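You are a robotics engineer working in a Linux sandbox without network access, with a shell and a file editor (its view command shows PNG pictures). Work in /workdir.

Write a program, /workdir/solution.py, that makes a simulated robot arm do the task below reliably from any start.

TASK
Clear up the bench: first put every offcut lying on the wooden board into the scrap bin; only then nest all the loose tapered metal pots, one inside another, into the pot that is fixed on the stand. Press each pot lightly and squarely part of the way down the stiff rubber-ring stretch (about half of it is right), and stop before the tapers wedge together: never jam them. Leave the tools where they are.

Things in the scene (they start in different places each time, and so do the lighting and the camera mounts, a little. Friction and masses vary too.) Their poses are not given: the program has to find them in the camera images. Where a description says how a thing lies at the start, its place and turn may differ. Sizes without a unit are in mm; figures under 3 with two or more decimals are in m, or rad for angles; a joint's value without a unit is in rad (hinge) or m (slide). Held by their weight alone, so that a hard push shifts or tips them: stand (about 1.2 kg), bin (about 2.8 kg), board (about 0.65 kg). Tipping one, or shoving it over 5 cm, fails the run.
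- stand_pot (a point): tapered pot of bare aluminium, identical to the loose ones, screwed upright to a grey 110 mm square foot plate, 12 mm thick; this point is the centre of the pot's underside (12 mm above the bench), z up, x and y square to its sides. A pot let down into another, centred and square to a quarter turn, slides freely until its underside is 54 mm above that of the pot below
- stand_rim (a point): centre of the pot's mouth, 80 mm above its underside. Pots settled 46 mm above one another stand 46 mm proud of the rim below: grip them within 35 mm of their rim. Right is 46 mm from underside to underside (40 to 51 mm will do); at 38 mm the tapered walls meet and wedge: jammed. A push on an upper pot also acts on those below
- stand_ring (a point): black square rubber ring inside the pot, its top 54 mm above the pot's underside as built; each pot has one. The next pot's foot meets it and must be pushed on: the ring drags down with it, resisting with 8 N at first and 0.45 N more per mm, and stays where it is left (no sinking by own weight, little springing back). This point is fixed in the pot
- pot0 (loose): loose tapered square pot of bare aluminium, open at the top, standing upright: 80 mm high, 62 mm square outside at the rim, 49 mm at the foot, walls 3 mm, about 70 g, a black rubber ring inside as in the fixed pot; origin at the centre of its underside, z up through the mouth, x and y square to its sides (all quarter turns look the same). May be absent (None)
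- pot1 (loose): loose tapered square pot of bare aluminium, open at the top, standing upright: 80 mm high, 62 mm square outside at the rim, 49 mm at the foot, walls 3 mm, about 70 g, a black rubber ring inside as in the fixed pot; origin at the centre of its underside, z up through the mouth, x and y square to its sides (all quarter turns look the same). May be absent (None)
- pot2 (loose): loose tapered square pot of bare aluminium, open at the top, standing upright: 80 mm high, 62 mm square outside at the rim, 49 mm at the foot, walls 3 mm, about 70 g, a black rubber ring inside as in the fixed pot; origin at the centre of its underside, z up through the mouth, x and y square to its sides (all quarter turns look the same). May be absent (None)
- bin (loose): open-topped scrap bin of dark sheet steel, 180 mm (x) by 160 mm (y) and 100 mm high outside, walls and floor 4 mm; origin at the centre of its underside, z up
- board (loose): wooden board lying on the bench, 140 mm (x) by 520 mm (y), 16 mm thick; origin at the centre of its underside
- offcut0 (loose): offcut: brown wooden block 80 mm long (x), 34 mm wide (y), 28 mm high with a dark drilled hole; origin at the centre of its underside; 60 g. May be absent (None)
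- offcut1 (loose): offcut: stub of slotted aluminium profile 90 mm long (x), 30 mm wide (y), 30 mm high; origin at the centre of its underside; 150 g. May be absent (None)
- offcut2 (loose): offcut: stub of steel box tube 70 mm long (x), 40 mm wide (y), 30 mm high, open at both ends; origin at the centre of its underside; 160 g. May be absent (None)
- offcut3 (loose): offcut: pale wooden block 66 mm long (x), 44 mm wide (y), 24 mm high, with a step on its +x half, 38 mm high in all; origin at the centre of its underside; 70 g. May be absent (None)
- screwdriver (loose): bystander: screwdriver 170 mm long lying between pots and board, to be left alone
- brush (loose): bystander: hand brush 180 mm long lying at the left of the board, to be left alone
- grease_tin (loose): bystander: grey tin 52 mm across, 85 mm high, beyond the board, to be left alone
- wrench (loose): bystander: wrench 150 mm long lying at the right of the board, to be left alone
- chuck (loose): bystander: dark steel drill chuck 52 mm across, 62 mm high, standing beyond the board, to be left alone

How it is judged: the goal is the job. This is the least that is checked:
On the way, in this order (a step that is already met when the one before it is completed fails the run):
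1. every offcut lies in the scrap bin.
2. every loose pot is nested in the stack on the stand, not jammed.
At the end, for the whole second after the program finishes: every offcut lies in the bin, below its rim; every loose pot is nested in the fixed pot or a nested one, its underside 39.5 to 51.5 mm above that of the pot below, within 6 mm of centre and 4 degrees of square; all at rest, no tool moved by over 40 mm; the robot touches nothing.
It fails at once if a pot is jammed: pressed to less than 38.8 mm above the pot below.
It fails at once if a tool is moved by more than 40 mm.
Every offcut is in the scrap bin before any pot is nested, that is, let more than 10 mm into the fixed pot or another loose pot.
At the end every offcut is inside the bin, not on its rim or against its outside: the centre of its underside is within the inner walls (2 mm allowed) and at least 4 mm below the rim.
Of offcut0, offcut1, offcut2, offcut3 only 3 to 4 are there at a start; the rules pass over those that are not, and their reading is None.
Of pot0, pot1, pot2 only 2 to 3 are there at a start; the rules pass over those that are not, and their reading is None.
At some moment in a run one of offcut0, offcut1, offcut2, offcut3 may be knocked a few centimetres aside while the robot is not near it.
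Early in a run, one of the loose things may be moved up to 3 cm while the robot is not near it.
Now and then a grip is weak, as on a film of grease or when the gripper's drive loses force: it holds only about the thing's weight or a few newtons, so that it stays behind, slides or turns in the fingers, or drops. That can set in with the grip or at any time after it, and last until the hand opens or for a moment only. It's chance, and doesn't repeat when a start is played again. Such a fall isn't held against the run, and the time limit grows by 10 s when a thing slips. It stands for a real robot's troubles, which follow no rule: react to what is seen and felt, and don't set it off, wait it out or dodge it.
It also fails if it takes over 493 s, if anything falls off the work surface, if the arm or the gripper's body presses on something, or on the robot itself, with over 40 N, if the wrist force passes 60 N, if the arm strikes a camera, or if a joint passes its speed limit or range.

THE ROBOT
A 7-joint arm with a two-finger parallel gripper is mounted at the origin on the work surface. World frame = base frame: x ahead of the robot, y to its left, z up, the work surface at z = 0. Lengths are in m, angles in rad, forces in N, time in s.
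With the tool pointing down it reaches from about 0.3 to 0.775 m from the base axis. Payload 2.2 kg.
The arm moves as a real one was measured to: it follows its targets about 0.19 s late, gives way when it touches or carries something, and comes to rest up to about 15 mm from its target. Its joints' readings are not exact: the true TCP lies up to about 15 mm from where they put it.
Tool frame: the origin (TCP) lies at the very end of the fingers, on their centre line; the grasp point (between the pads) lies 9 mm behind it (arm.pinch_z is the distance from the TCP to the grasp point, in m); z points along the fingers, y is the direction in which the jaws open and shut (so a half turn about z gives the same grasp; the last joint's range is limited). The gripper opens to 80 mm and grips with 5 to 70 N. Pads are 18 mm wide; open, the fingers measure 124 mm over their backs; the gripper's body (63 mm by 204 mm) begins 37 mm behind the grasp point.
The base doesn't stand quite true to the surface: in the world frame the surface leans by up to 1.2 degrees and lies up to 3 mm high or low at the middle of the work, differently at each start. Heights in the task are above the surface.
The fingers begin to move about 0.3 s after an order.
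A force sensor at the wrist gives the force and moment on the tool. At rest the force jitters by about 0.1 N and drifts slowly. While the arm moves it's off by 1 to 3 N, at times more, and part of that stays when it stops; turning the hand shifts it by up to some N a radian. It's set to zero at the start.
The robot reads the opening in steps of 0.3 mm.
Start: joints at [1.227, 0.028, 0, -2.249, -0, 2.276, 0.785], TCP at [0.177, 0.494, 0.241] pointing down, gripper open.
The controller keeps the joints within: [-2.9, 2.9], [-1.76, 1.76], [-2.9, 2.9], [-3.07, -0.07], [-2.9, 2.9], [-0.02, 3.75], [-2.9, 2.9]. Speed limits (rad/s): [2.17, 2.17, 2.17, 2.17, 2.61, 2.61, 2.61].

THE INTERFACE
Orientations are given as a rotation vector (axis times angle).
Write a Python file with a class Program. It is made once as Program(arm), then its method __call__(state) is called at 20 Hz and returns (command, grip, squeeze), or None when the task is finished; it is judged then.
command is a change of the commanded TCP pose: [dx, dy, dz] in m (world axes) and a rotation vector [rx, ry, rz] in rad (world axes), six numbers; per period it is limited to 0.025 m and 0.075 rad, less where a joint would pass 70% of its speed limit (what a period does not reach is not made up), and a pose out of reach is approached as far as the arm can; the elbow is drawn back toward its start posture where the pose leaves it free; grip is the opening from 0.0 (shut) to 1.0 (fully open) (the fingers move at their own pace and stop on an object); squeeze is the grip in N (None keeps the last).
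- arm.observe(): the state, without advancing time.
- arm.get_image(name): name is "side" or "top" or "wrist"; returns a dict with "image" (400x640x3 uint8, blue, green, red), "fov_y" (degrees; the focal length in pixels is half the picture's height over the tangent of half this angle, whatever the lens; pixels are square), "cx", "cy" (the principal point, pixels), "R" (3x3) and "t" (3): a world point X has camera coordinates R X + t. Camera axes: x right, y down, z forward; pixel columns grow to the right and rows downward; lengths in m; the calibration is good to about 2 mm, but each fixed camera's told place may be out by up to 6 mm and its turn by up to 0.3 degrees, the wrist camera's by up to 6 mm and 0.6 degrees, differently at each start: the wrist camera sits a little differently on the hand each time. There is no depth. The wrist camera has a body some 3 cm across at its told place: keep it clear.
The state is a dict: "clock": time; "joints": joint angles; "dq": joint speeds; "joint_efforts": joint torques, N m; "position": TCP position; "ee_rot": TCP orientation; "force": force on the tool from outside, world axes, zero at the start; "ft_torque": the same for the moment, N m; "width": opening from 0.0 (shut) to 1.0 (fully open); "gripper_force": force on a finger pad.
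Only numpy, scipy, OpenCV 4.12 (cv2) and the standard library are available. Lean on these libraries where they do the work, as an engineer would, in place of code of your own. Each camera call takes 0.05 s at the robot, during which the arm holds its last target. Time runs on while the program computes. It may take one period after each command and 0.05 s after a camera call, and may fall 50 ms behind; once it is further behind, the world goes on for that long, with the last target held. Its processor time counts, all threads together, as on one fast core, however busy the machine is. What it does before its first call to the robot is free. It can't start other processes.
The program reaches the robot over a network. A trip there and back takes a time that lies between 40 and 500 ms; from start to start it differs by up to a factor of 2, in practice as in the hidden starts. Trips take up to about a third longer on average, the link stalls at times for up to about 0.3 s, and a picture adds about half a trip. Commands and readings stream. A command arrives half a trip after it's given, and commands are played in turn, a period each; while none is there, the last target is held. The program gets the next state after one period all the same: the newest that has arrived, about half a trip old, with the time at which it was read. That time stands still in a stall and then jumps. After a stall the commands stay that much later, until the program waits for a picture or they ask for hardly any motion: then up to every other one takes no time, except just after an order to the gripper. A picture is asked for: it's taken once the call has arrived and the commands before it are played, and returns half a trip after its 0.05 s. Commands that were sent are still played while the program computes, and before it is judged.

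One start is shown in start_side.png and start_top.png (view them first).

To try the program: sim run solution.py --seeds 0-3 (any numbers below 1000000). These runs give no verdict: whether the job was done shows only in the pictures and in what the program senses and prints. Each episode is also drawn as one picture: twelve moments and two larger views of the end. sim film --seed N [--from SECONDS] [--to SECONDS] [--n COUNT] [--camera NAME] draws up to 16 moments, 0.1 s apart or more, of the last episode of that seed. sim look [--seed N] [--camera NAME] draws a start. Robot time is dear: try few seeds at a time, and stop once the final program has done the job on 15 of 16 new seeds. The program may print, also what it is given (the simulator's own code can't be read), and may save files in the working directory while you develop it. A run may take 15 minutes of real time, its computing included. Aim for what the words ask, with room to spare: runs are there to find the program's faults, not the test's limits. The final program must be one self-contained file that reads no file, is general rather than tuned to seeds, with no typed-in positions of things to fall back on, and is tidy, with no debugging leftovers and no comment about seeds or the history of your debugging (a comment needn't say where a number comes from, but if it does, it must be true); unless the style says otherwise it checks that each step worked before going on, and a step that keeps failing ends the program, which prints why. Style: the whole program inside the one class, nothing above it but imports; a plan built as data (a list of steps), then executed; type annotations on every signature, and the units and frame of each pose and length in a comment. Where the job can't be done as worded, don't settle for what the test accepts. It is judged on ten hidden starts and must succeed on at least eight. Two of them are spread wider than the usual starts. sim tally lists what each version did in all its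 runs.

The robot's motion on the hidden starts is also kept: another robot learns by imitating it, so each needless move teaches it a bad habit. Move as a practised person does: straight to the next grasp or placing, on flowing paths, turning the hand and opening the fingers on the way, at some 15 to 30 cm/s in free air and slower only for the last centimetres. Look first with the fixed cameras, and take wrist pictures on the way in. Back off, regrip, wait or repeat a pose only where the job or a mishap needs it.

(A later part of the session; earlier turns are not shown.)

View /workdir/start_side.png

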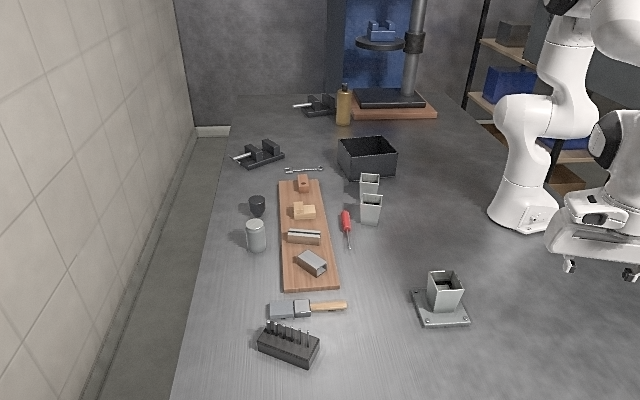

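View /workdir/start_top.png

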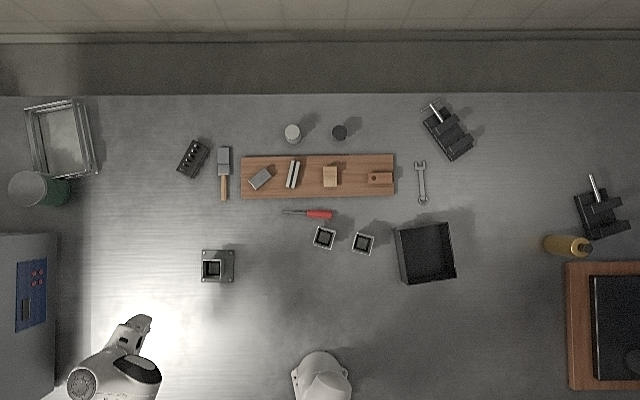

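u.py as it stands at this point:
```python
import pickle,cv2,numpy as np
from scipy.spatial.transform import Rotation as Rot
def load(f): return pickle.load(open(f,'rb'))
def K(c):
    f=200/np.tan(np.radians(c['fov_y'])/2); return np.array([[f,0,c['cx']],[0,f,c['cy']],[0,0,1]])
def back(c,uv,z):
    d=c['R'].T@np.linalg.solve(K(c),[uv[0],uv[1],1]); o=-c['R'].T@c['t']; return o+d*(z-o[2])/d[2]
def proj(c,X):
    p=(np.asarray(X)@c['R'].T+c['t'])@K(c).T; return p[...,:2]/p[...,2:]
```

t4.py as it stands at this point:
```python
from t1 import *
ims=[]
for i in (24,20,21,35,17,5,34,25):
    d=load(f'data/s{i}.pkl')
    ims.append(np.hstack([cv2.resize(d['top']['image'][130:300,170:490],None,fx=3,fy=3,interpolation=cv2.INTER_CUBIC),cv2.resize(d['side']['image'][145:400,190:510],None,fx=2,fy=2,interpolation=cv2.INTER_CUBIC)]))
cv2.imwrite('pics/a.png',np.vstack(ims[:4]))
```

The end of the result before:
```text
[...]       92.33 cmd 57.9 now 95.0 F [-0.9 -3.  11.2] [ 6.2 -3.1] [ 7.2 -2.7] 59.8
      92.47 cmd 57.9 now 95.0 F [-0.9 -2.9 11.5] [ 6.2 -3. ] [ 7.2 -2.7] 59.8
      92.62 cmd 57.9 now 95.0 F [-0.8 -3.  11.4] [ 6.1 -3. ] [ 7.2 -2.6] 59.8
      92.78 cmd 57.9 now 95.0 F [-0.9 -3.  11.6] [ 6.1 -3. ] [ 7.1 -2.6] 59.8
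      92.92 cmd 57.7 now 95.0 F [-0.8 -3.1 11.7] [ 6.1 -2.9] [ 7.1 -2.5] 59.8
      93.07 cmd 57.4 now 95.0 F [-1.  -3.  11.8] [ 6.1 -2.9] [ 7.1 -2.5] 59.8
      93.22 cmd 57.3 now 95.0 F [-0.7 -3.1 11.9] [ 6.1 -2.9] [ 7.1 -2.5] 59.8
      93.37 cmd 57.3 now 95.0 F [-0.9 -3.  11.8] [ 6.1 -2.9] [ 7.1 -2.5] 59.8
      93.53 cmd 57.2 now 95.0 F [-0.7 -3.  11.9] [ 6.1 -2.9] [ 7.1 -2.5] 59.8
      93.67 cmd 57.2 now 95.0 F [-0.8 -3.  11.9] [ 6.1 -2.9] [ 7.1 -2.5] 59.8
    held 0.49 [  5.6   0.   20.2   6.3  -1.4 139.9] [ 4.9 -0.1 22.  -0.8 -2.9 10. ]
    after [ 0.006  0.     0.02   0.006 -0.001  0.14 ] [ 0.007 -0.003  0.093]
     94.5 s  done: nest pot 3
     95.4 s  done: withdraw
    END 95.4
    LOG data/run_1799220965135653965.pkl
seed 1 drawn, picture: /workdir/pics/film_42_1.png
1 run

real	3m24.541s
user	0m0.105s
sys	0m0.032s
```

```bash
cd /workdir; cat > show.py <<'E'
from u import *
import sys
log,pics,fits=load(f'data/r{sys.argv[1]}.pkl')
sel=[i for i,p in enumerate(pics) if p['name']=='wrist'] if len(sys.argv)<3 else eval(sys.argv[2])
ims=[]
for i in sel:
    im=pics[i]['image'].copy()
    for k,es in fits:
        if k==i%len(pics):
            for e in es: cv2.line(im,*[tuple((np.clip(q,-2000,2000)*16).astype(int).tolist()) for q in e],(0,255,0),1,cv2.LINE_AA,4)
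    cv2.putText(im,'%d %.1f'%(i,pics[i]['st']['clock']),(5,20),0,.6,(0,255,255),2);ims.append(im)
n=3
while len(ims)%n: ims.append(ims[0]*0)
cv2.imwrite('pics/a.png',np.vstack([np.hstack(ims[i:i+n]) for i in range(0,len(ims),n)]))
E
python3 show.py 1
```

View /workdir/pics/a.png

View /workdir/pics/film_42_1.png

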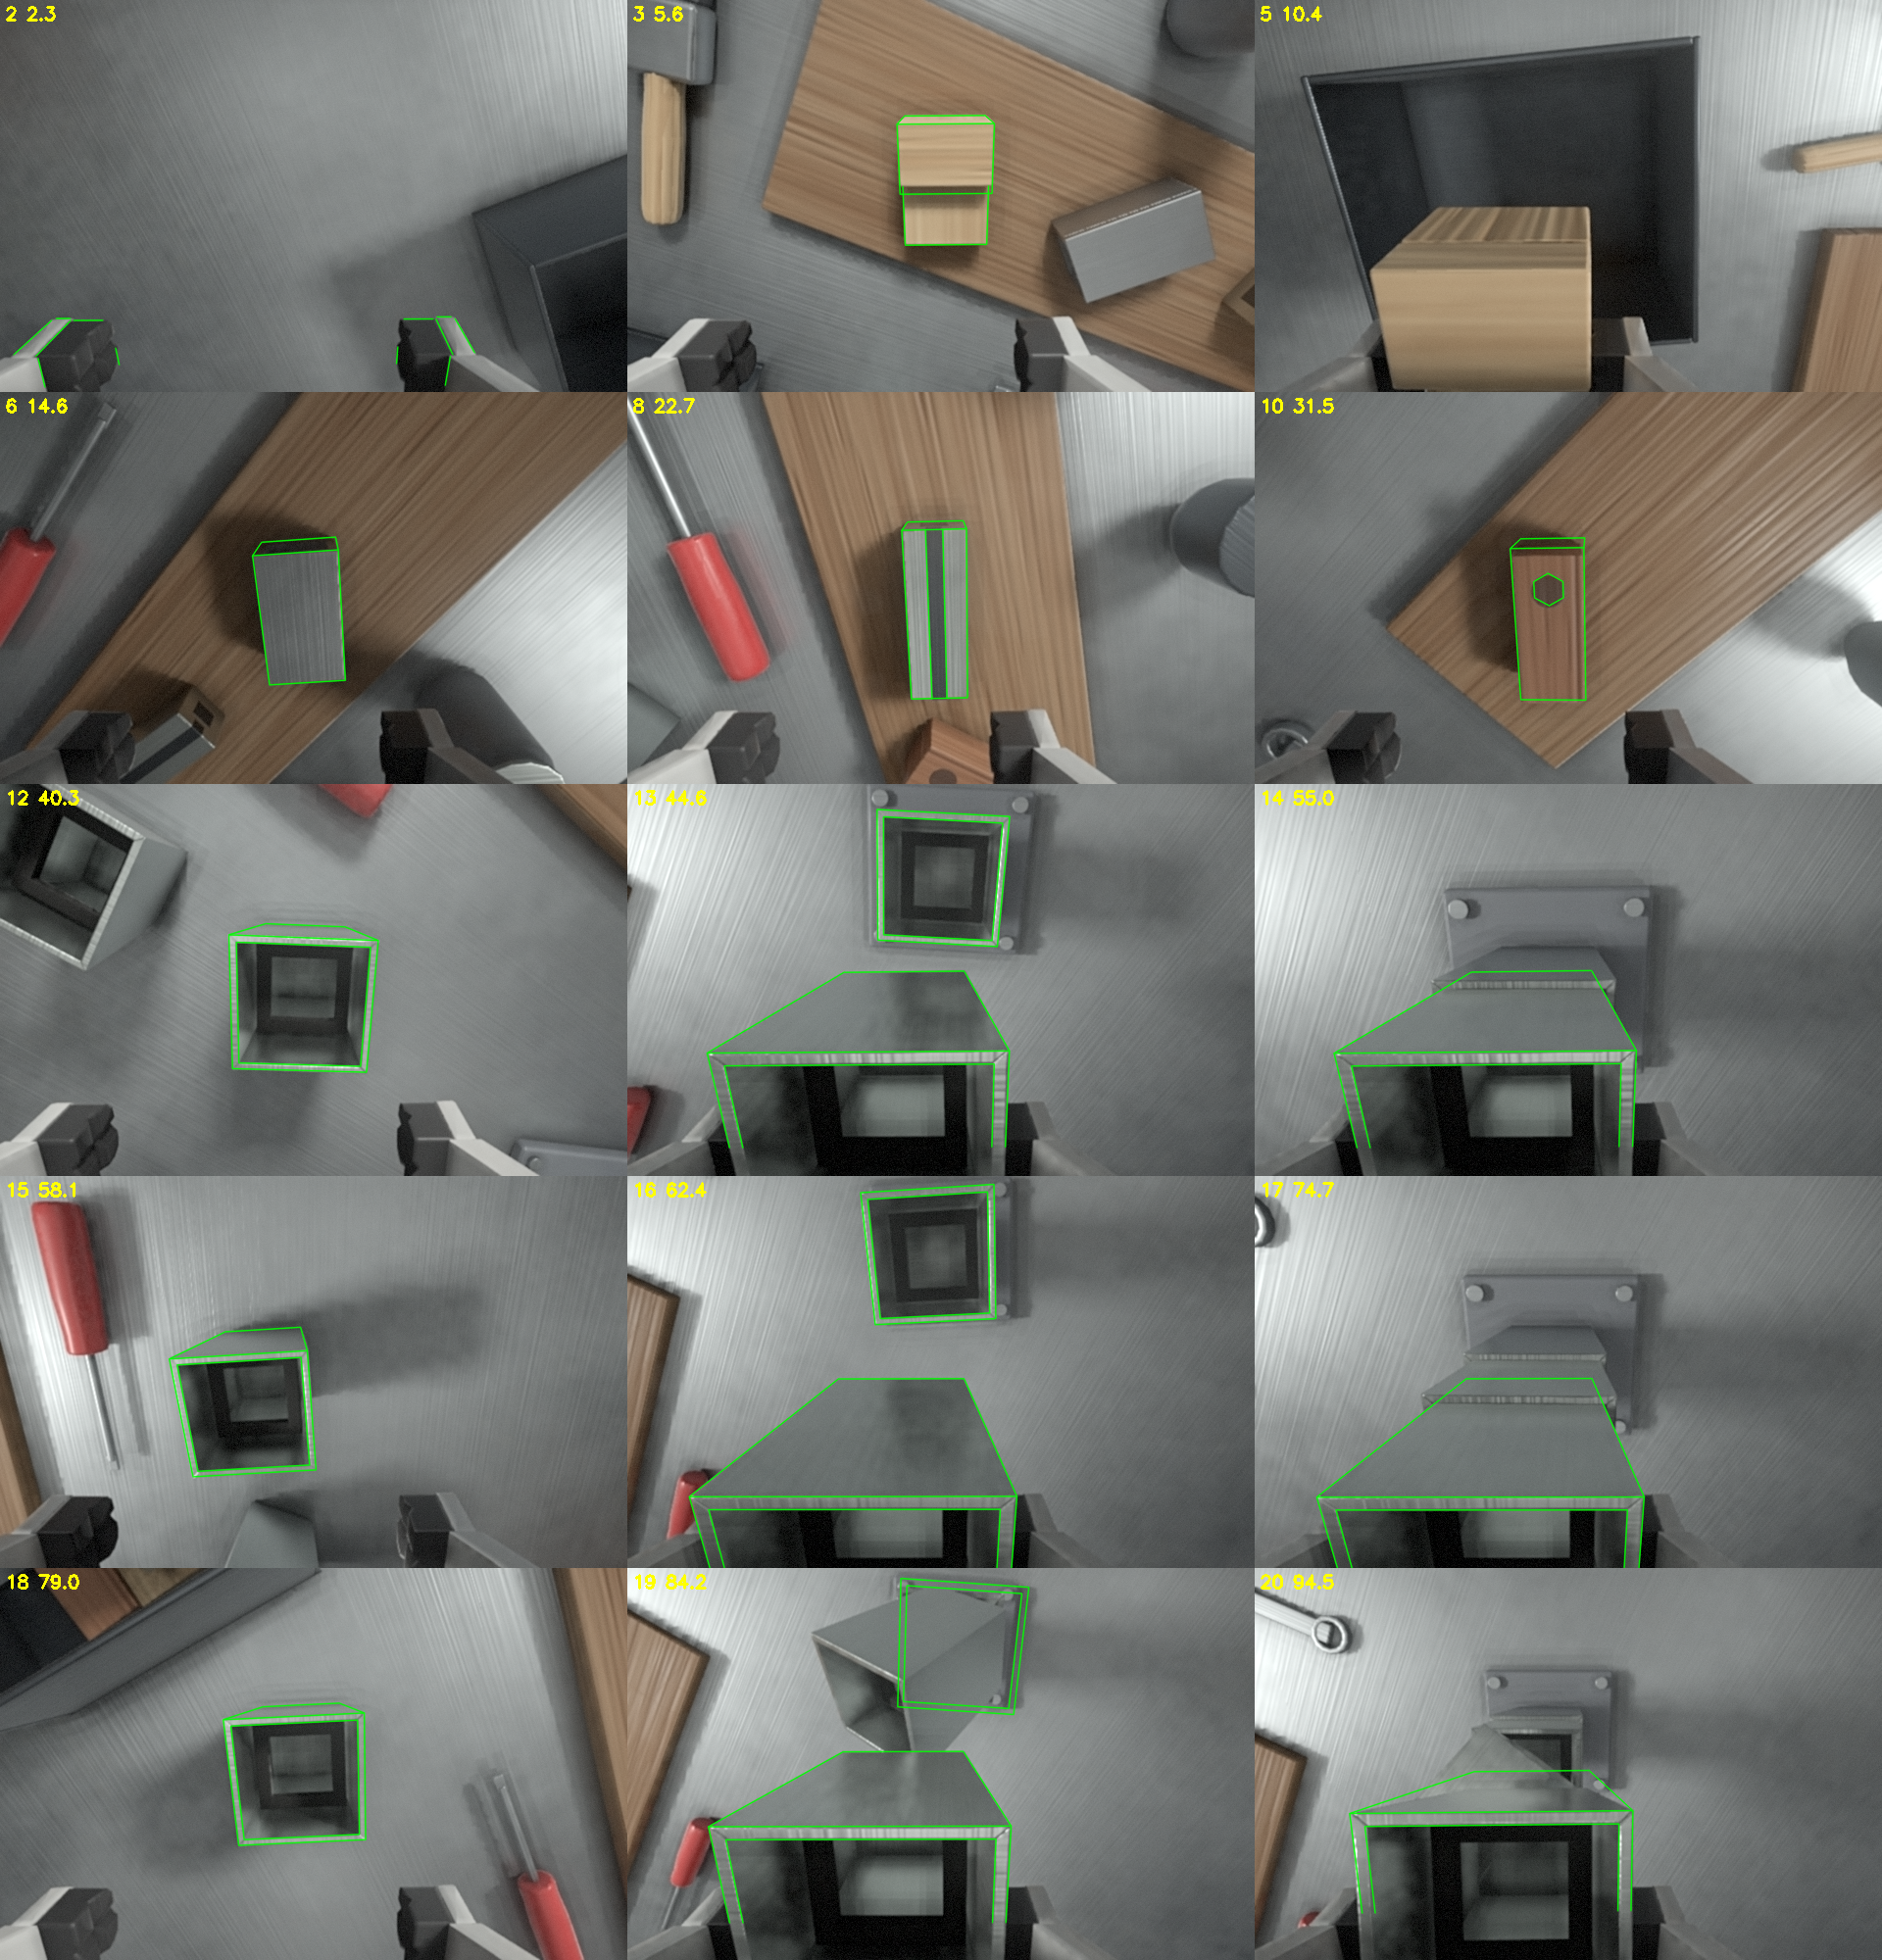

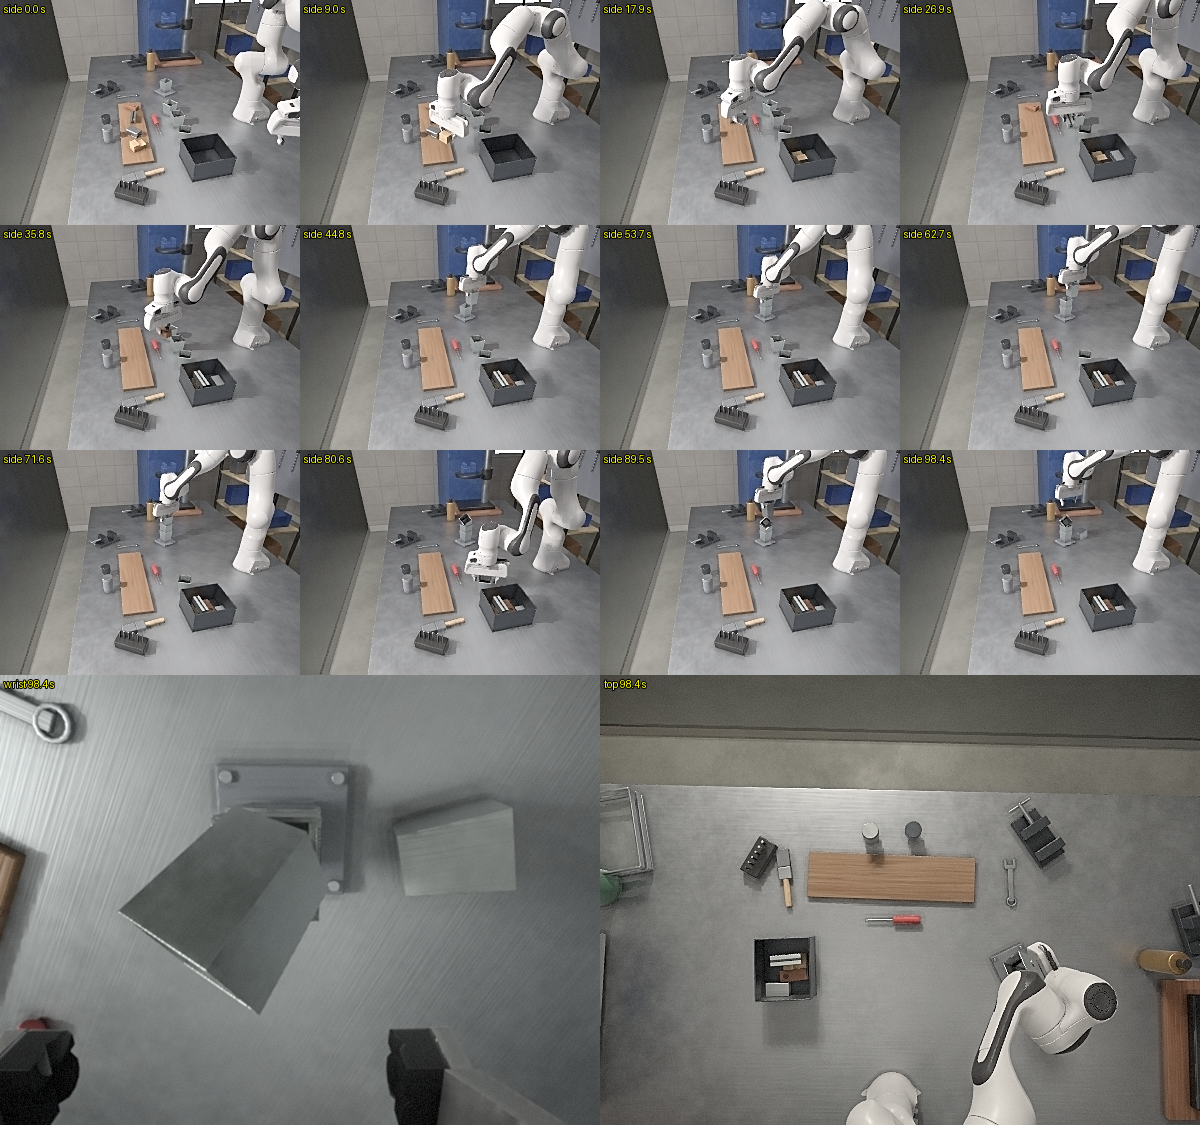

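```bash
cd /workdir; cat > lg.py <<'E'
from u import *
import sys
np.set_printoptions(suppress=True,precision=1,linewidth=220,floatmode='fixed')
log,pics,fits=load(f'data/r{sys.argv[1]}.pkl');a,b=map(float,sys.argv[2:4]);k=int(sys.argv[4]) if len(sys.argv)>4 else 2
for l in [l for l in log if a<=l['clock']<=b][::k]:
    print('%.2f'%l['clock'],'aim',l['aim'][:4]*1e3,'err',(l['hand']-l['aim'])*1e3,'trim',l['trim']*1e3,'F',l['force'],'g %.0f w %.1f gf %.0f'%(l['g']*1e3,l['width']*80,l['gripper_force']))
E
python3 lg.py 1 57.3 66; python3 lg.py 1 73.8 77
```

```text
57.30 aim [  428.6    10.9   137.9 -1570.8] err [-11.0 -95.9  48.9 140.4  -9.4  14.6] trim [-9.9 -0.6  2.9 -0.2 -5.0  1.5] F [-1.0  1.6  0.0] g 80 w 80.0 gf 0
57.40 aim [  428.8    11.0   135.3 -1565.5] err [-12.9  -1.7   4.9   3.6   5.7  14.8] trim [-6.7 -0.4  2.7 -1.6 -5.5 -2.2] F [-1.6  0.9  0.9] g 80 w 80.0 gf 0
58.22 aim [  430.0    11.3   128.6 -1538.5] err [-14.3  -2.5  10.1 -24.8   6.8  16.4] trim [-2.7  0.3  2.5 -3.1 -6.8 -6.0] F [-1.4  1.3  0.0] g 80 w 80.0 gf 0
58.33 aim [  431.3    11.6   112.5 -1508.3] err [-15.6  -2.8  26.2 -55.2   6.8  16.1] trim [-0.2  0.7  1.7 -3.7 -7.6 -9.4] F [-1.0  1.5  0.3] g 80 w 80.0 gf 0
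58.42 aim [  431.7    11.7    99.5 -1498.1] err [-16.0  -2.8  39.3 -65.4   6.8  16.1] trim [  1.2   0.9   1.3  -4.0  -8.0 -11.2] F [-1.1  1.3  0.3] g 80 w 80.0 gf 0
58.52 aim [  431.8    11.8    93.1 -1495.8] err [-16.1  -2.8  45.7 -67.8   6.8  16.0] trim [  2.0   0.9   1.0  -4.2  -8.3 -12.2] F [-1.2  1.3  0.2] g 80 w 80.0 gf 0
58.62 aim [  431.9    11.8    87.1 -1494.6] err [-16.2  -2.8  51.7 -69.0   6.8  16.0] trim [  2.5   0.9   0.9  -4.3  -8.4 -12.8] F [-1.2  1.5  0.2] g 80 w 80.0 gf 0
58.72 aim [  431.9    11.8    81.1 -1494.0] err [-15.8  -2.9  57.8 -67.6   5.3  14.3] trim [  2.6   1.0   0.8  -4.3  -8.1 -12.7] F [-0.9  1.0  0.4] g 80 w 80.0 gf 0
58.83 aim [  431.9    11.8    75.1 -1494.0] err [-13.3  -3.0  63.1 -54.7  -0.3   6.1] trim [  2.4   1.1   0.7  -4.0  -7.5 -11.7] F [-1.0  1.4  0.4] g 80 w 80.0 gf 0
58.92 aim [  431.9    11.8    69.2 -1494.0] err [ -9.8  -2.7  64.0 -32.6  -6.7  -4.9] trim [  2.2   1.0   0.6  -3.7  -6.4 -10.3] F [-1.1  1.8  1.1] g 80 w 80.0 gf 0
59.02 aim [  431.9    11.8    63.7 -1494.0] err [ -7.5  -2.3  59.3 -15.6  -9.7 -11.0] trim [ 2.1  1.0  0.6 -3.4 -4.3 -7.4] F [-1.0  1.0  0.8] g 80 w 80.0 gf 0
59.12 aim [  431.9    11.8    62.2 -1494.0] err [-6.5 -2.0 46.5 -5.4 -7.7 -8.5] trim [ 1.9  1.1  0.6 -3.2 -3.6 -6.3] F [-1.5  1.2  0.3] g 0 w 80.0 gf 0
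59.23 aim [  431.9    11.8    62.2 -1494.0] err [-5.7 -1.9 35.6 -1.1 -4.9 -4.3] trim [ 1.9  1.1  0.6 -3.2 -3.6 -6.3] F [-1.6  1.3 -0.3] g 0 w 80.0 gf 0
59.32 aim [  431.9    11.8    62.2 -1494.0] err [-4.7 -1.9 28.1  0.8 -3.4 -1.9] trim [ 1.9  1.1  0.6 -3.2 -3.6 -6.3] F [-0.8  1.2 -0.2] g 0 w 80.0 gf 0
59.42 aim [  431.9    11.8    62.2 -1494.0] err [-3.8 -1.8 21.7  2.0 -2.5 -0.5] trim [ 1.9  1.1  0.6 -3.2 -3.6 -6.3] F [-1.0  1.1 -0.0] g 0 w 80.0 gf 0
59.52 aim [  431.9    11.8    62.2 -1494.0] err [-3.5 -1.5 16.1  2.7 -2.0  0.4] trim [ 1.9  1.1  0.6 -3.2 -3.6 -6.3] F [-0.9  1.2  0.3] g 0 w 80.0 gf 0
59.62 aim [  431.9    11.8    62.2 -1494.0] err [-3.7 -1.2 10.2  3.2 -0.6  2.6] trim [ 1.9  1.1  0.6 -3.2 -3.6 -6.3] F [-1.1  1.2  0.4] g 0 w 80.0 gf 0
59.73 aim [  431.9    11.8    66.5 -1494.0] err [-4.0 -1.1  1.2  2.9  1.2  5.8] trim [ 3.5  1.4  0.5 -3.2 -3.3 -7.3] F [-1.4  1.5 -0.0] g 0 w 80.0 gf 0
59.83 aim [  431.6     9.8    78.9 -1491.8] err [ -3.5   0.9 -13.9   0.5   1.7   8.3] trim [ 4.4  1.5  0.5 -3.0 -3.1 -9.0] F [-1.2  1.2 -0.4] g 0 w 80.0 gf 0
59.92 aim [  430.4     2.6    92.5 -1483.8] err [ -1.9   8.1 -28.4  -7.2   1.1   9.2] trim [  4.7   1.6   0.4  -3.0  -2.8 -10.5] F [-1.0  1.1  0.0] g 0 w 77.9 gf 0
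60.02 aim [  428.4   -10.0   106.3 -1469.9] err [  0.6  20.7 -42.1 -20.5  -0.1   8.6] trim [  4.7   1.7   0.1  -3.3  -2.6 -11.2] F [-1.3  1.3 -0.0] g 0 w 69.1 gf 0
60.12 aim [  425.4   -28.4   121.2 -1449.5] err [  4.0  39.1 -56.9 -40.2  -1.3   7.9] trim [  4.5   1.7  -0.5  -3.7  -2.4 -11.3] F [-1.6  1.1  0.3] g 0 w 60.1 gf 50
60.23 aim [  421.9   -50.1   135.5 -1425.5] err [  7.6  60.8 -71.3 -63.5  -2.4   7.8] trim [  4.3   1.8  -0.8  -4.3  -2.2 -11.2] F [-1.9  1.0  1.0] g 0 w 59.8 gf 50
60.33 aim [  418.2   -73.2   148.8 -1399.9] err [ 11.9  84.0 -84.3 -88.2  -3.2   6.8] trim [  4.0   1.8  -0.7  -5.0  -2.1 -10.9] F [-1.5  1.0 -1.0] g 0 w 59.8 gf 50
60.42 aim [  414.4   -96.7   161.2 -1373.9] err [  17.9  107.6  -95.1 -115.7   -2.9    2.0] trim [  3.7   1.7  -0.7  -5.0  -1.9 -10.1] F [-1.6  1.4 -2.2] g 0 w 59.8 gf 50
60.52 aim [  410.5  -120.5   173.0 -1347.5] err [  24.8  130.0 -101.5 -143.2   -1.3   -6.2] trim [ 2.8  1.5 -0.6 -4.6 -1.8 -9.1] F [-1.3  1.5 -2.3] g 0 w 59.3 gf 28
60.62 aim [  406.6  -144.7   184.0 -1320.8] err [  30.4  148.3 -102.6 -162.3   -1.6   -8.0] trim [ 1.4  1.4 -0.6 -4.3 -1.7 -7.8] F [-1.7  2.2 -1.5] g 0 w 58.8 gf 50
60.73 aim [  402.7  -169.0   194.8 -1293.9] err [  35.3  160.0  -99.6 -175.0   -3.4   -7.6] trim [ 0.1  1.3 -0.5 -4.0 -1.5 -7.2] F [-1.5  2.7 -0.6] g 0 w 58.8 gf 50
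60.83 aim [  398.7  -193.4   205.2 -1266.9] err [  39.0  164.6  -94.4 -183.6   -6.0   -7.4] trim [-0.7  1.2 -0.5 -3.7 -1.1 -6.7] F [-1.4  2.0  0.1] g 0 w 58.8 gf 50
60.92 aim [  394.7  -217.9   215.5 -1239.8] err [  40.6  164.8  -88.8 -190.0   -8.9   -7.4] trim [-0.9  1.1 -0.5 -3.4  0.5 -6.2] F [-0.8  1.9 -0.3] g 0 w 58.8 gf 50
61.02 aim [  390.8  -242.5   225.5 -1212.6] err [  40.1  163.6  -84.2 -194.5  -11.6   -7.3] trim [-0.8  1.1 -0.4 -3.2  2.7 -5.7] F [-1.0  0.9 -0.7] g 0 w 58.8 gf 50
61.12 aim [  386.8  -267.2   235.0 -1185.2] err [  37.6  163.2  -80.8 -197.4  -13.4   -7.0] trim [-0.8  1.0 -0.4 -2.9  4.9 -5.3] F [-1.5  1.5 -0.2] g 0 w 58.8 gf 50
61.22 aim [  382.7  -292.2   243.8 -1157.5] err [  34.8  166.3  -78.9 -202.1  -13.0   -6.5] trim [-0.7  0.9 -0.4 -2.7  6.2 -4.9] F [-2.6  1.5 -1.1] g 0 w 58.8 gf 50
61.33 aim [  379.3  -313.5   249.9 -1133.9] err [  30.8  162.5  -72.8 -198.2  -10.7   -6.8] trim [-0.6  0.8 -0.3 -2.5  6.2 -4.6] F [-0.8  0.3 -0.9] g 0 w 58.8 gf 50
61.42 aim [  377.1  -327.2   251.5 -1118.8] err [  27.2  153.0  -63.2 -187.6   -7.9   -8.3] trim [-0.6  0.8 -0.3 -2.3  5.7 -4.2] F [-1.3  1.8 -1.2] g 0 w 58.8 gf 50
61.52 aim [  376.4  -331.5   247.2 -1114.0] err [  23.1  135.9  -48.7 -168.4   -5.4  -10.1] trim [-0.6  0.7 -0.3 -2.2  5.3 -3.2] F [-1.2  0.4 -0.9] g 0 w 58.8 gf 50
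61.62 aim [  376.8  -332.9   245.4 -1113.5] err [ -4.7   2.6  -1.8 -11.2  -7.4  -4.5] trim [ 0.4  0.7  0.2 -1.4  6.1 -2.2] F [-1.9  0.9 -0.6] g 0 w 58.8 gf 50
62.50 aim [  379.2  -340.2   243.8 -1110.6] err [ -6.3  10.2  -1.8 -12.2  -9.3  -3.9] trim [ 1.4  0.2  1.4  0.9  6.9 -2.1] F [-1.3  0.7 -0.9] g 0 w 58.8 gf 50
62.60 aim [  384.3  -355.6   240.1 -1104.5] err [-11.2  25.4   2.2 -18.0 -15.9  -9.2] trim [ 1.9 -0.1  2.1  2.0  7.5 -1.9] F [-1.5  1.0 -0.5] g 0 w 58.8 gf 50
62.69 aim [  390.2  -373.3   232.9 -1097.6] err [-16.9  42.9   9.6 -24.8 -23.3 -15.1] trim [ 2.0 -0.1  2.3  2.6  8.0 -1.8] F [-1.2  0.7 -0.5] g 0 w 58.8 gf 50
62.80 aim [  393.1  -382.3   225.3 -1094.1] err [-19.7  51.8  17.4 -28.3 -27.1 -18.1] trim [ 2.1 -0.1  2.4  2.9  8.4 -1.7] F [-1.4  0.8 -0.9] g 0 w 58.8 gf 50
62.90 aim [  394.1  -385.4   220.2 -1092.8] err [-20.7  55.0  22.5 -29.5 -28.3 -19.1] trim [ 2.1 -0.1  2.4  3.1  8.7 -1.5] F [-1.2  0.7 -0.6] g 0 w 58.8 gf 50
63.00 aim [  394.7  -387.2   214.7 -1092.2] err [-21.0  56.5  28.2 -29.1 -29.5 -20.0] trim [ 2.0 -0.1  2.4  2.9  8.9 -1.4] F [-1.3  1.1 -0.9] g 0 w 58.8 gf 50
63.10 aim [  394.9  -387.8   209.0 -1091.9] err [-19.5  54.7  34.9 -24.4 -32.3 -21.6] trim [ 1.9 -0.1  2.2  2.7 10.0 -1.3] F [-1.6  1.3 -0.5] g 0 w 58.8 gf 50
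63.20 aim [  394.8  -387.8   205.2 -1091.9] err [-16.7  47.5  39.6 -17.9 -31.9 -21.9] trim [ 1.7 -0.1  1.8  2.5 10.8 -1.1] F [-1.0  1.9 -0.2] g 0 w 58.8 gf 50
63.29 aim [  394.8  -387.8   205.2 -1091.9] err [-13.2  35.5  39.0 -12.0 -28.8 -20.9] trim [ 1.6 -0.1  1.6  2.3 10.5 -1.0] F [-0.8  1.4  0.1] g 0 w 58.8 gf 50
63.40 aim [  394.8  -387.8   205.2 -1091.9] err [ -9.1  19.2  33.6  -7.6 -25.3 -17.0] trim [ 1.5 -0.1  1.5  2.2  9.7 -1.0] F [-1.4 -0.1 -0.3] g 0 w 58.8 gf 50
63.50 aim [  394.8  -387.8   205.2 -1091.9] err [ -6.7   8.6  24.9  -5.2 -20.2  -8.4] trim [ 1.4 -0.1  1.4  2.0  9.1 -0.9] F [-1.7 -0.1 -0.3] g 0 w 58.8 gf 50
63.60 aim [  394.8  -387.8   205.2 -1091.9] err [ -4.9   3.8  15.9  -3.1 -13.1   1.8] trim [ 1.3 -0.1  1.3  1.9  8.9 -0.8] F [-1.7  0.7 -0.7] g 0 w 58.8 gf 50
63.70 aim [  394.8  -387.8   205.2 -1091.9] err [-3.7  2.7  8.4 -1.4 -5.7 10.4] trim [ 1.6 -0.1  1.2  1.7  8.5 -3.5] F [-0.9  0.6 -0.2] g 0 w 58.8 gf 50
63.79 aim [  394.8  -387.8   205.2 -1091.9] err [-3.2  3.1  3.4 -0.4  0.1 16.3] trim [ 2.5 -0.1  1.1  1.6  7.9 -7.9] F [-1.1  0.9 -0.9] g 0 w 58.8 gf 50
63.90 aim [  394.8  -387.8   205.2 -1091.9] err [-3.1  3.5  0.2  0.3  3.9 20.1] trim [  3.3  -0.6   1.1   1.5   7.3 -12.1] F [-1.0  1.3 -0.8] g 0 w 58.8 gf 50
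64.00 aim [  394.8  -387.8   205.2 -1091.9] err [-2.9  3.5 -0.3  0.3  5.0 20.1] trim [  3.7  -1.6   1.3   1.4   6.8 -14.8] F [-1.1  1.1 -0.6] g 0 w 58.8 gf 50
64.09 aim [  394.8  -387.8   205.2 -1091.9] err [-2.7  3.3 -0.0  0.1  5.2 19.0] trim [  3.8  -2.3   1.2   1.3   6.3 -15.8] F [-1.2  0.9 -0.7] g 0 w 58.8 gf 50
64.20 aim [  394.8  -387.8   205.2 -1091.9] err [-2.6  3.1  0.1 -0.2  5.7 18.0] trim [  3.7  -2.5   1.2   1.2   5.8 -15.9] F [-1.3  0.8 -0.4] g 0 w 58.8 gf 50
64.30 aim [  394.8  -387.8   205.2 -1091.9] err [-2.6  3.1  0.1 -0.4  6.5 17.3] trim [  3.6  -2.7   1.1   1.1   5.4 -15.6] F [-1.3  0.8 -0.5] g 0 w 58.8 gf 50
64.40 aim [  394.8  -387.8   205.2 -1091.9] err [-2.4  3.2  0.0 -0.2  7.1 16.6] trim [  3.5  -2.8   1.0   1.0   5.0 -15.2] F [-1.5  0.6 -0.5] g 0 w 58.8 gf 50
64.50 aim [  394.8  -387.8   205.2 -1091.9] err [-1.8  3.1  0.1  0.1  6.4 14.4] trim [  3.3  -2.8   0.9   0.9   4.6 -14.2] F [-1.1  0.8 -0.5] g 0 w 58.8 gf 50
64.60 aim [  394.8  -387.8   205.2 -1091.9] err [-1.4  2.6  0.4 -0.1  5.3 12.0] trim [  3.1  -2.7   0.9   0.9   4.3 -13.1] F [-1.4  0.7 -0.3] g 0 w 58.8 gf 50
64.69 aim [  394.8  -387.8   205.2 -1091.9] err [-1.3  2.0  0.6 -0.7  4.7 10.3] trim [  3.0  -2.5   0.8   0.8   4.0 -12.8] F [-1.2  1.1 -0.3] g 0 w 58.8 gf 50
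64.80 aim [  394.8  -387.8   205.2 -1091.9] err [-1.3  1.5  0.8 -1.3  4.5  8.9] trim [  3.3  -2.3   0.7   0.7   3.7 -13.9] F [-1.5  0.8 -0.4] g 0 w 58.8 gf 50
64.90 aim [  394.8  -387.8   205.2 -1091.9] err [-1.4  1.2  0.9 -1.8  4.7  8.1] trim [  3.8  -2.2   0.7   0.7   3.4 -15.8] F [-1.4  0.8 -0.6] g 0 w 58.8 gf 50
65.00 aim [  394.8  -387.8   205.2 -1091.9] err [-1.4  1.2  0.8 -2.0  5.2  7.5] trim [  4.2  -2.4   0.6   0.6   3.2 -17.4] F [-1.3  1.0 -0.6] g 0 w 58.8 gf 50
65.10 aim [  394.8  -387.8   205.2 -1091.9] err [-1.3  1.2  0.8 -2.1  5.7  7.0] trim [  4.3  -2.8   0.6   0.6   2.9 -17.9] F [-1.1  0.7 -0.3] g 0 w 58.8 gf 50
65.20 aim [  394.8  -387.8   205.2 -1091.9] err [-1.3  1.3  0.7 -2.1  6.2  6.6] trim [  4.2  -3.1   0.5   0.5   2.7 -17.6] F [-1.5  1.1 -0.3] g 0 w 58.8 gf 50
65.30 aim [  394.8  -387.8   205.2 -1091.9] err [-1.2  1.4  0.7 -2.0  6.7  6.2] trim [  4.0  -3.3   0.5   0.5   2.2 -16.9] F [-1.3  1.1 -0.4] g 0 w 58.8 gf 50
65.40 aim [  394.8  -387.8   205.2 -1091.9] err [-1.0  1.5  0.7 -1.7  7.1  5.7] trim [  3.9  -3.4   0.5   0.5   1.6 -16.3] F [-1.1  1.1 -0.7] g 0 w 58.8 gf 50
65.49 aim [  394.8  -387.8   205.2 -1091.9] err [-0.6  1.6  0.7 -1.3  6.9  4.6] trim [  3.7  -3.5   0.4   0.4   1.2 -15.6] F [-1.4  1.2 -0.5] g 0 w 58.8 gf 50
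65.59 aim [  394.8  -387.8   205.2 -1091.9] err [-0.2  1.6  0.8 -0.8  6.4  3.2] trim [  3.4  -3.5   0.4   0.4   1.0 -14.6] F [-1.4  1.3 -0.6] g 0 w 58.8 gf 50
65.69 aim [  394.8  -387.8   205.2 -1091.9] err [ 0.0  1.5  0.9 -0.8  6.0  2.0] trim [  3.1  -3.4   0.3   0.4   0.9 -13.6] F [-1.3  1.3 -0.7] g 0 w 58.8 gf 50
65.80 aim [  394.8  -387.8   203.9 -1091.9] err [-0.0  1.3  2.1 -1.2  6.2  1.3] trim [  3.2  -3.4   0.3   0.3   0.7 -13.3] F [-1.2  0.9 -0.6] g 0 w 58.8 gf 50
65.89 aim [  394.8  -387.8   201.4 -1091.9] err [-0.1  1.2  4.6 -1.7  6.5  1.0] trim [  3.4  -3.3   0.3   0.3   0.4 -13.8] F [-1.7  0.8 -0.6] g 0 w 58.8 gf 50
66.00 aim [  394.8  -387.8   198.9 -1091.9] err [-0.2  1.1  7.1 -2.1  6.9  0.6] trim [  3.6  -3.3   0.3   0.3  -0.1 -13.9] F [-1.4  0.8 -0.6] g 0 w 58.8 gf 50
73.80 aim [  394.5  -388.1   145.3 -1091.9] err [ 0.3 -0.0 23.6  3.6  1.4 -4.6] trim [-1.2 -0.0  0.3 -6.6 -1.0  5.2] F [-2.6  2.4 11.7] g 0 w 58.8 gf 49
73.90 aim [  394.5  -388.1   145.3 -1091.9] err [ 0.3 -0.0 23.6  3.6  1.4 -4.7] trim [-1.2 -0.0  0.3 -6.7 -0.9  5.3] F [-2.7  2.2 11.8] g 0 w 58.8 gf 49
73.99 aim [  394.5  -388.1   146.8 -1091.9] err [ 0.2  0.3 19.0  3.2  2.8 -3.0] trim [-1.1 -0.0 -9.0 -6.8 -0.8  5.3] F [-2.8  2.2 11.7] g 80 w 58.8 gf 49
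74.89 aim [  394.5  -388.1   155.4 -1091.9] err [-1.0  2.0 -3.3  3.9  9.2  4.3] trim [ -0.9  -0.6 -10.3  -7.2  -3.0   4.9] F [-1.2  0.7  0.4] g 80 w 73.7 gf 0
74.99 aim [  394.7  -386.1   172.1 -1083.4] err [ -1.7  -0.8 -25.4  -5.3   9.0   6.1] trim [-0.5 -0.9 -9.1 -7.2 -5.0  3.6] F [-2.8  2.4  6.7] g 80 w 79.2 gf 0
75.09 aim [  395.0  -381.3   185.2 -1063.4] err [ -2.3  -5.9 -38.5 -26.0   9.1   6.1] trim [-0.1 -0.9 -8.2 -6.8 -5.8  3.1] F [-1.9  1.7  5.0] g 80 w 80.0 gf 0
75.19 aim [  395.6  -373.0   197.7 -1028.0] err [ -2.8 -14.2 -51.0 -61.2   9.5   6.3] trim [ 0.0 -0.8 -7.6 -6.7 -6.2  2.9] F [-2.4  1.5  5.5] g 80 w 80.0 gf 0
75.29 aim [ 396.6 -360.3  209.0 -974.5] err [  -3.8  -26.8  -62.3 -114.7   10.1    6.8] trim [ 0.1 -0.7 -7.1 -6.6 -6.5  2.7] F [-2.5  1.6  5.0] g 80 w 80.0 gf 0
75.39 aim [ 397.7 -344.5  217.5 -907.7] err [  -4.9  -42.7  -70.8 -181.5   10.7    7.3] trim [ 0.2 -0.7 -6.9 -6.6 -6.6  2.5] F [-2.3  1.4  5.3] g 80 w 80.0 gf 0
75.49 aim [ 399.0 -327.2  224.3 -834.4] err [  -6.1  -60.1  -77.4 -254.7   11.1    7.4] trim [ 0.2 -0.7 -6.5 -6.5 -6.5  2.3] F [-1.8  1.2  2.1] g 80 w 80.0 gf 0
75.59 aim [ 400.6 -306.6  230.4 -747.5] err [  -6.3  -81.0  -81.3 -340.4    9.2    4.9] trim [ 0.2 -0.6 -6.0 -6.1 -6.1  2.1] F [-1.5  0.8 -0.3] g 80 w 80.0 gf 0
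75.69 aim [ 402.2 -285.1  234.4 -656.7] err [  -5.1 -102.2  -78.0 -425.9    3.6   -0.9] trim [-0.5 -0.6 -5.6 -5.6 -5.6  2.6] F [-1.2  0.4 -0.6] g 80 w 80.0 gf 0
75.79 aim [ 403.8 -263.5  237.3 -565.3] err [  -3.8 -120.0  -68.6 -501.8    2.1   -2.3] trim [-1.8 -0.5 -5.2 -5.2 -5.2  3.8] F [-1.7  1.2  0.1] g 80 w 80.0 gf 0
75.89 aim [ 405.4 -241.8  239.3 -473.6] err [  -1.7 -135.0  -55.8 -559.3    2.4   -3.6] trim [-3.7 -0.5 -4.8 -4.8 -4.8  5.1] F [-0.8  0.5 -0.2] g 80 w 80.0 gf 0
75.99 aim [ 407.0 -220.0  240.3 -381.8] err [  -0.5 -146.3  -43.5 -600.8    2.8   -4.8] trim [-5.6 -0.5 -4.4 -4.5 -4.5  6.5] F [-4.6 -0.9 -0.1] g 80 w 80.0 gf 2
76.09 aim [ 408.6 -198.3  240.9 -289.8] err [  -2.1 -154.7  -34.8 -630.6    3.2   -2.5] trim [-6.3 -0.4 -4.1 -4.1 -4.1  6.4] F [-4.2 -2.1 -0.0] g 80 w 80.0 gf 1
76.19 aim [ 410.2 -176.5  241.2 -197.9] err [  -2.7 -160.0  -27.5 -647.0    2.7   -2.7] trim [-6.4 -0.4 -3.8 -3.8 -3.8  6.1] F [-2.6 -1.9  0.2] g 80 w 80.0 gf 1
76.29 aim [ 411.8 -154.8  241.2 -106.0] err [  -1.3 -161.2  -20.5 -652.5    1.0   -2.6] trim [-7.1 -0.4 -3.5 -3.5 -3.6  6.2] F [-1.4 -0.1  0.8] g 80 w 80.0 gf 0
76.39 aim [ 413.4 -133.0  241.2  -14.0] err [   0.4 -158.4  -15.8 -651.5   -0.1    0.5] trim [-8.8 -0.3 -3.3 -3.3 -3.2  5.8] F [-1.5  1.7  0.0] g 80 w 80.0 gf 0
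76.49 aim [ 415.1 -111.3  241.2   77.9] err [   0.6 -155.6  -13.0 -648.9   -2.2    4.5] trim [-10.7  -0.3  -3.0  -3.0  -2.1   5.3] F [-1.3  0.9  1.1] g 80 w 80.0 gf 0
76.59 aim [416.7 -89.5 241.2 169.8] err [  -1.2 -154.6  -11.1 -646.8   -5.1    9.1] trim [-11.8  -0.3  -2.8  -2.8  -0.2   4.9] F [-0.8  1.0  0.6] g 80 w 80.0 gf 0
76.69 aim [418.3 -67.8 241.2 261.8] err [  -3.8 -154.7   -9.8 -645.4   -7.9   13.2] trim [-12.0  -0.3  -2.2  -2.6   2.3   3.6] F [-1.5 -0.1 -0.3] g 80 w 80.0 gf 0
76.79 aim [419.9 -46.0 241.1 353.7] err [  -5.6 -154.7   -8.7 -645.1   -8.8   15.3] trim [-11.4  -0.2  -1.1  -2.4   4.4   2.1] F [-1.0 -0.3  0.2] g 80 w 80.0 gf 0
76.89 aim [421.5 -24.3 240.4 445.6] err [  -6.8 -154.4   -7.3 -644.7   -8.7   16.3] trim [-10.7  -0.2   0.1  -2.2   5.8   1.0] F [-0.2  0.0  0.7] g 80 w 80.0 gf 0
76.99 aim [423.1  -2.5 239.7 537.5] err [  -8.0 -153.7   -6.1 -644.3   -8.1   17.1] trim [-10.4  -0.2   1.1  -2.1   6.5   0.2] F [-1.5  0.3  0.0] g 80 w 80.0 gf 0
```

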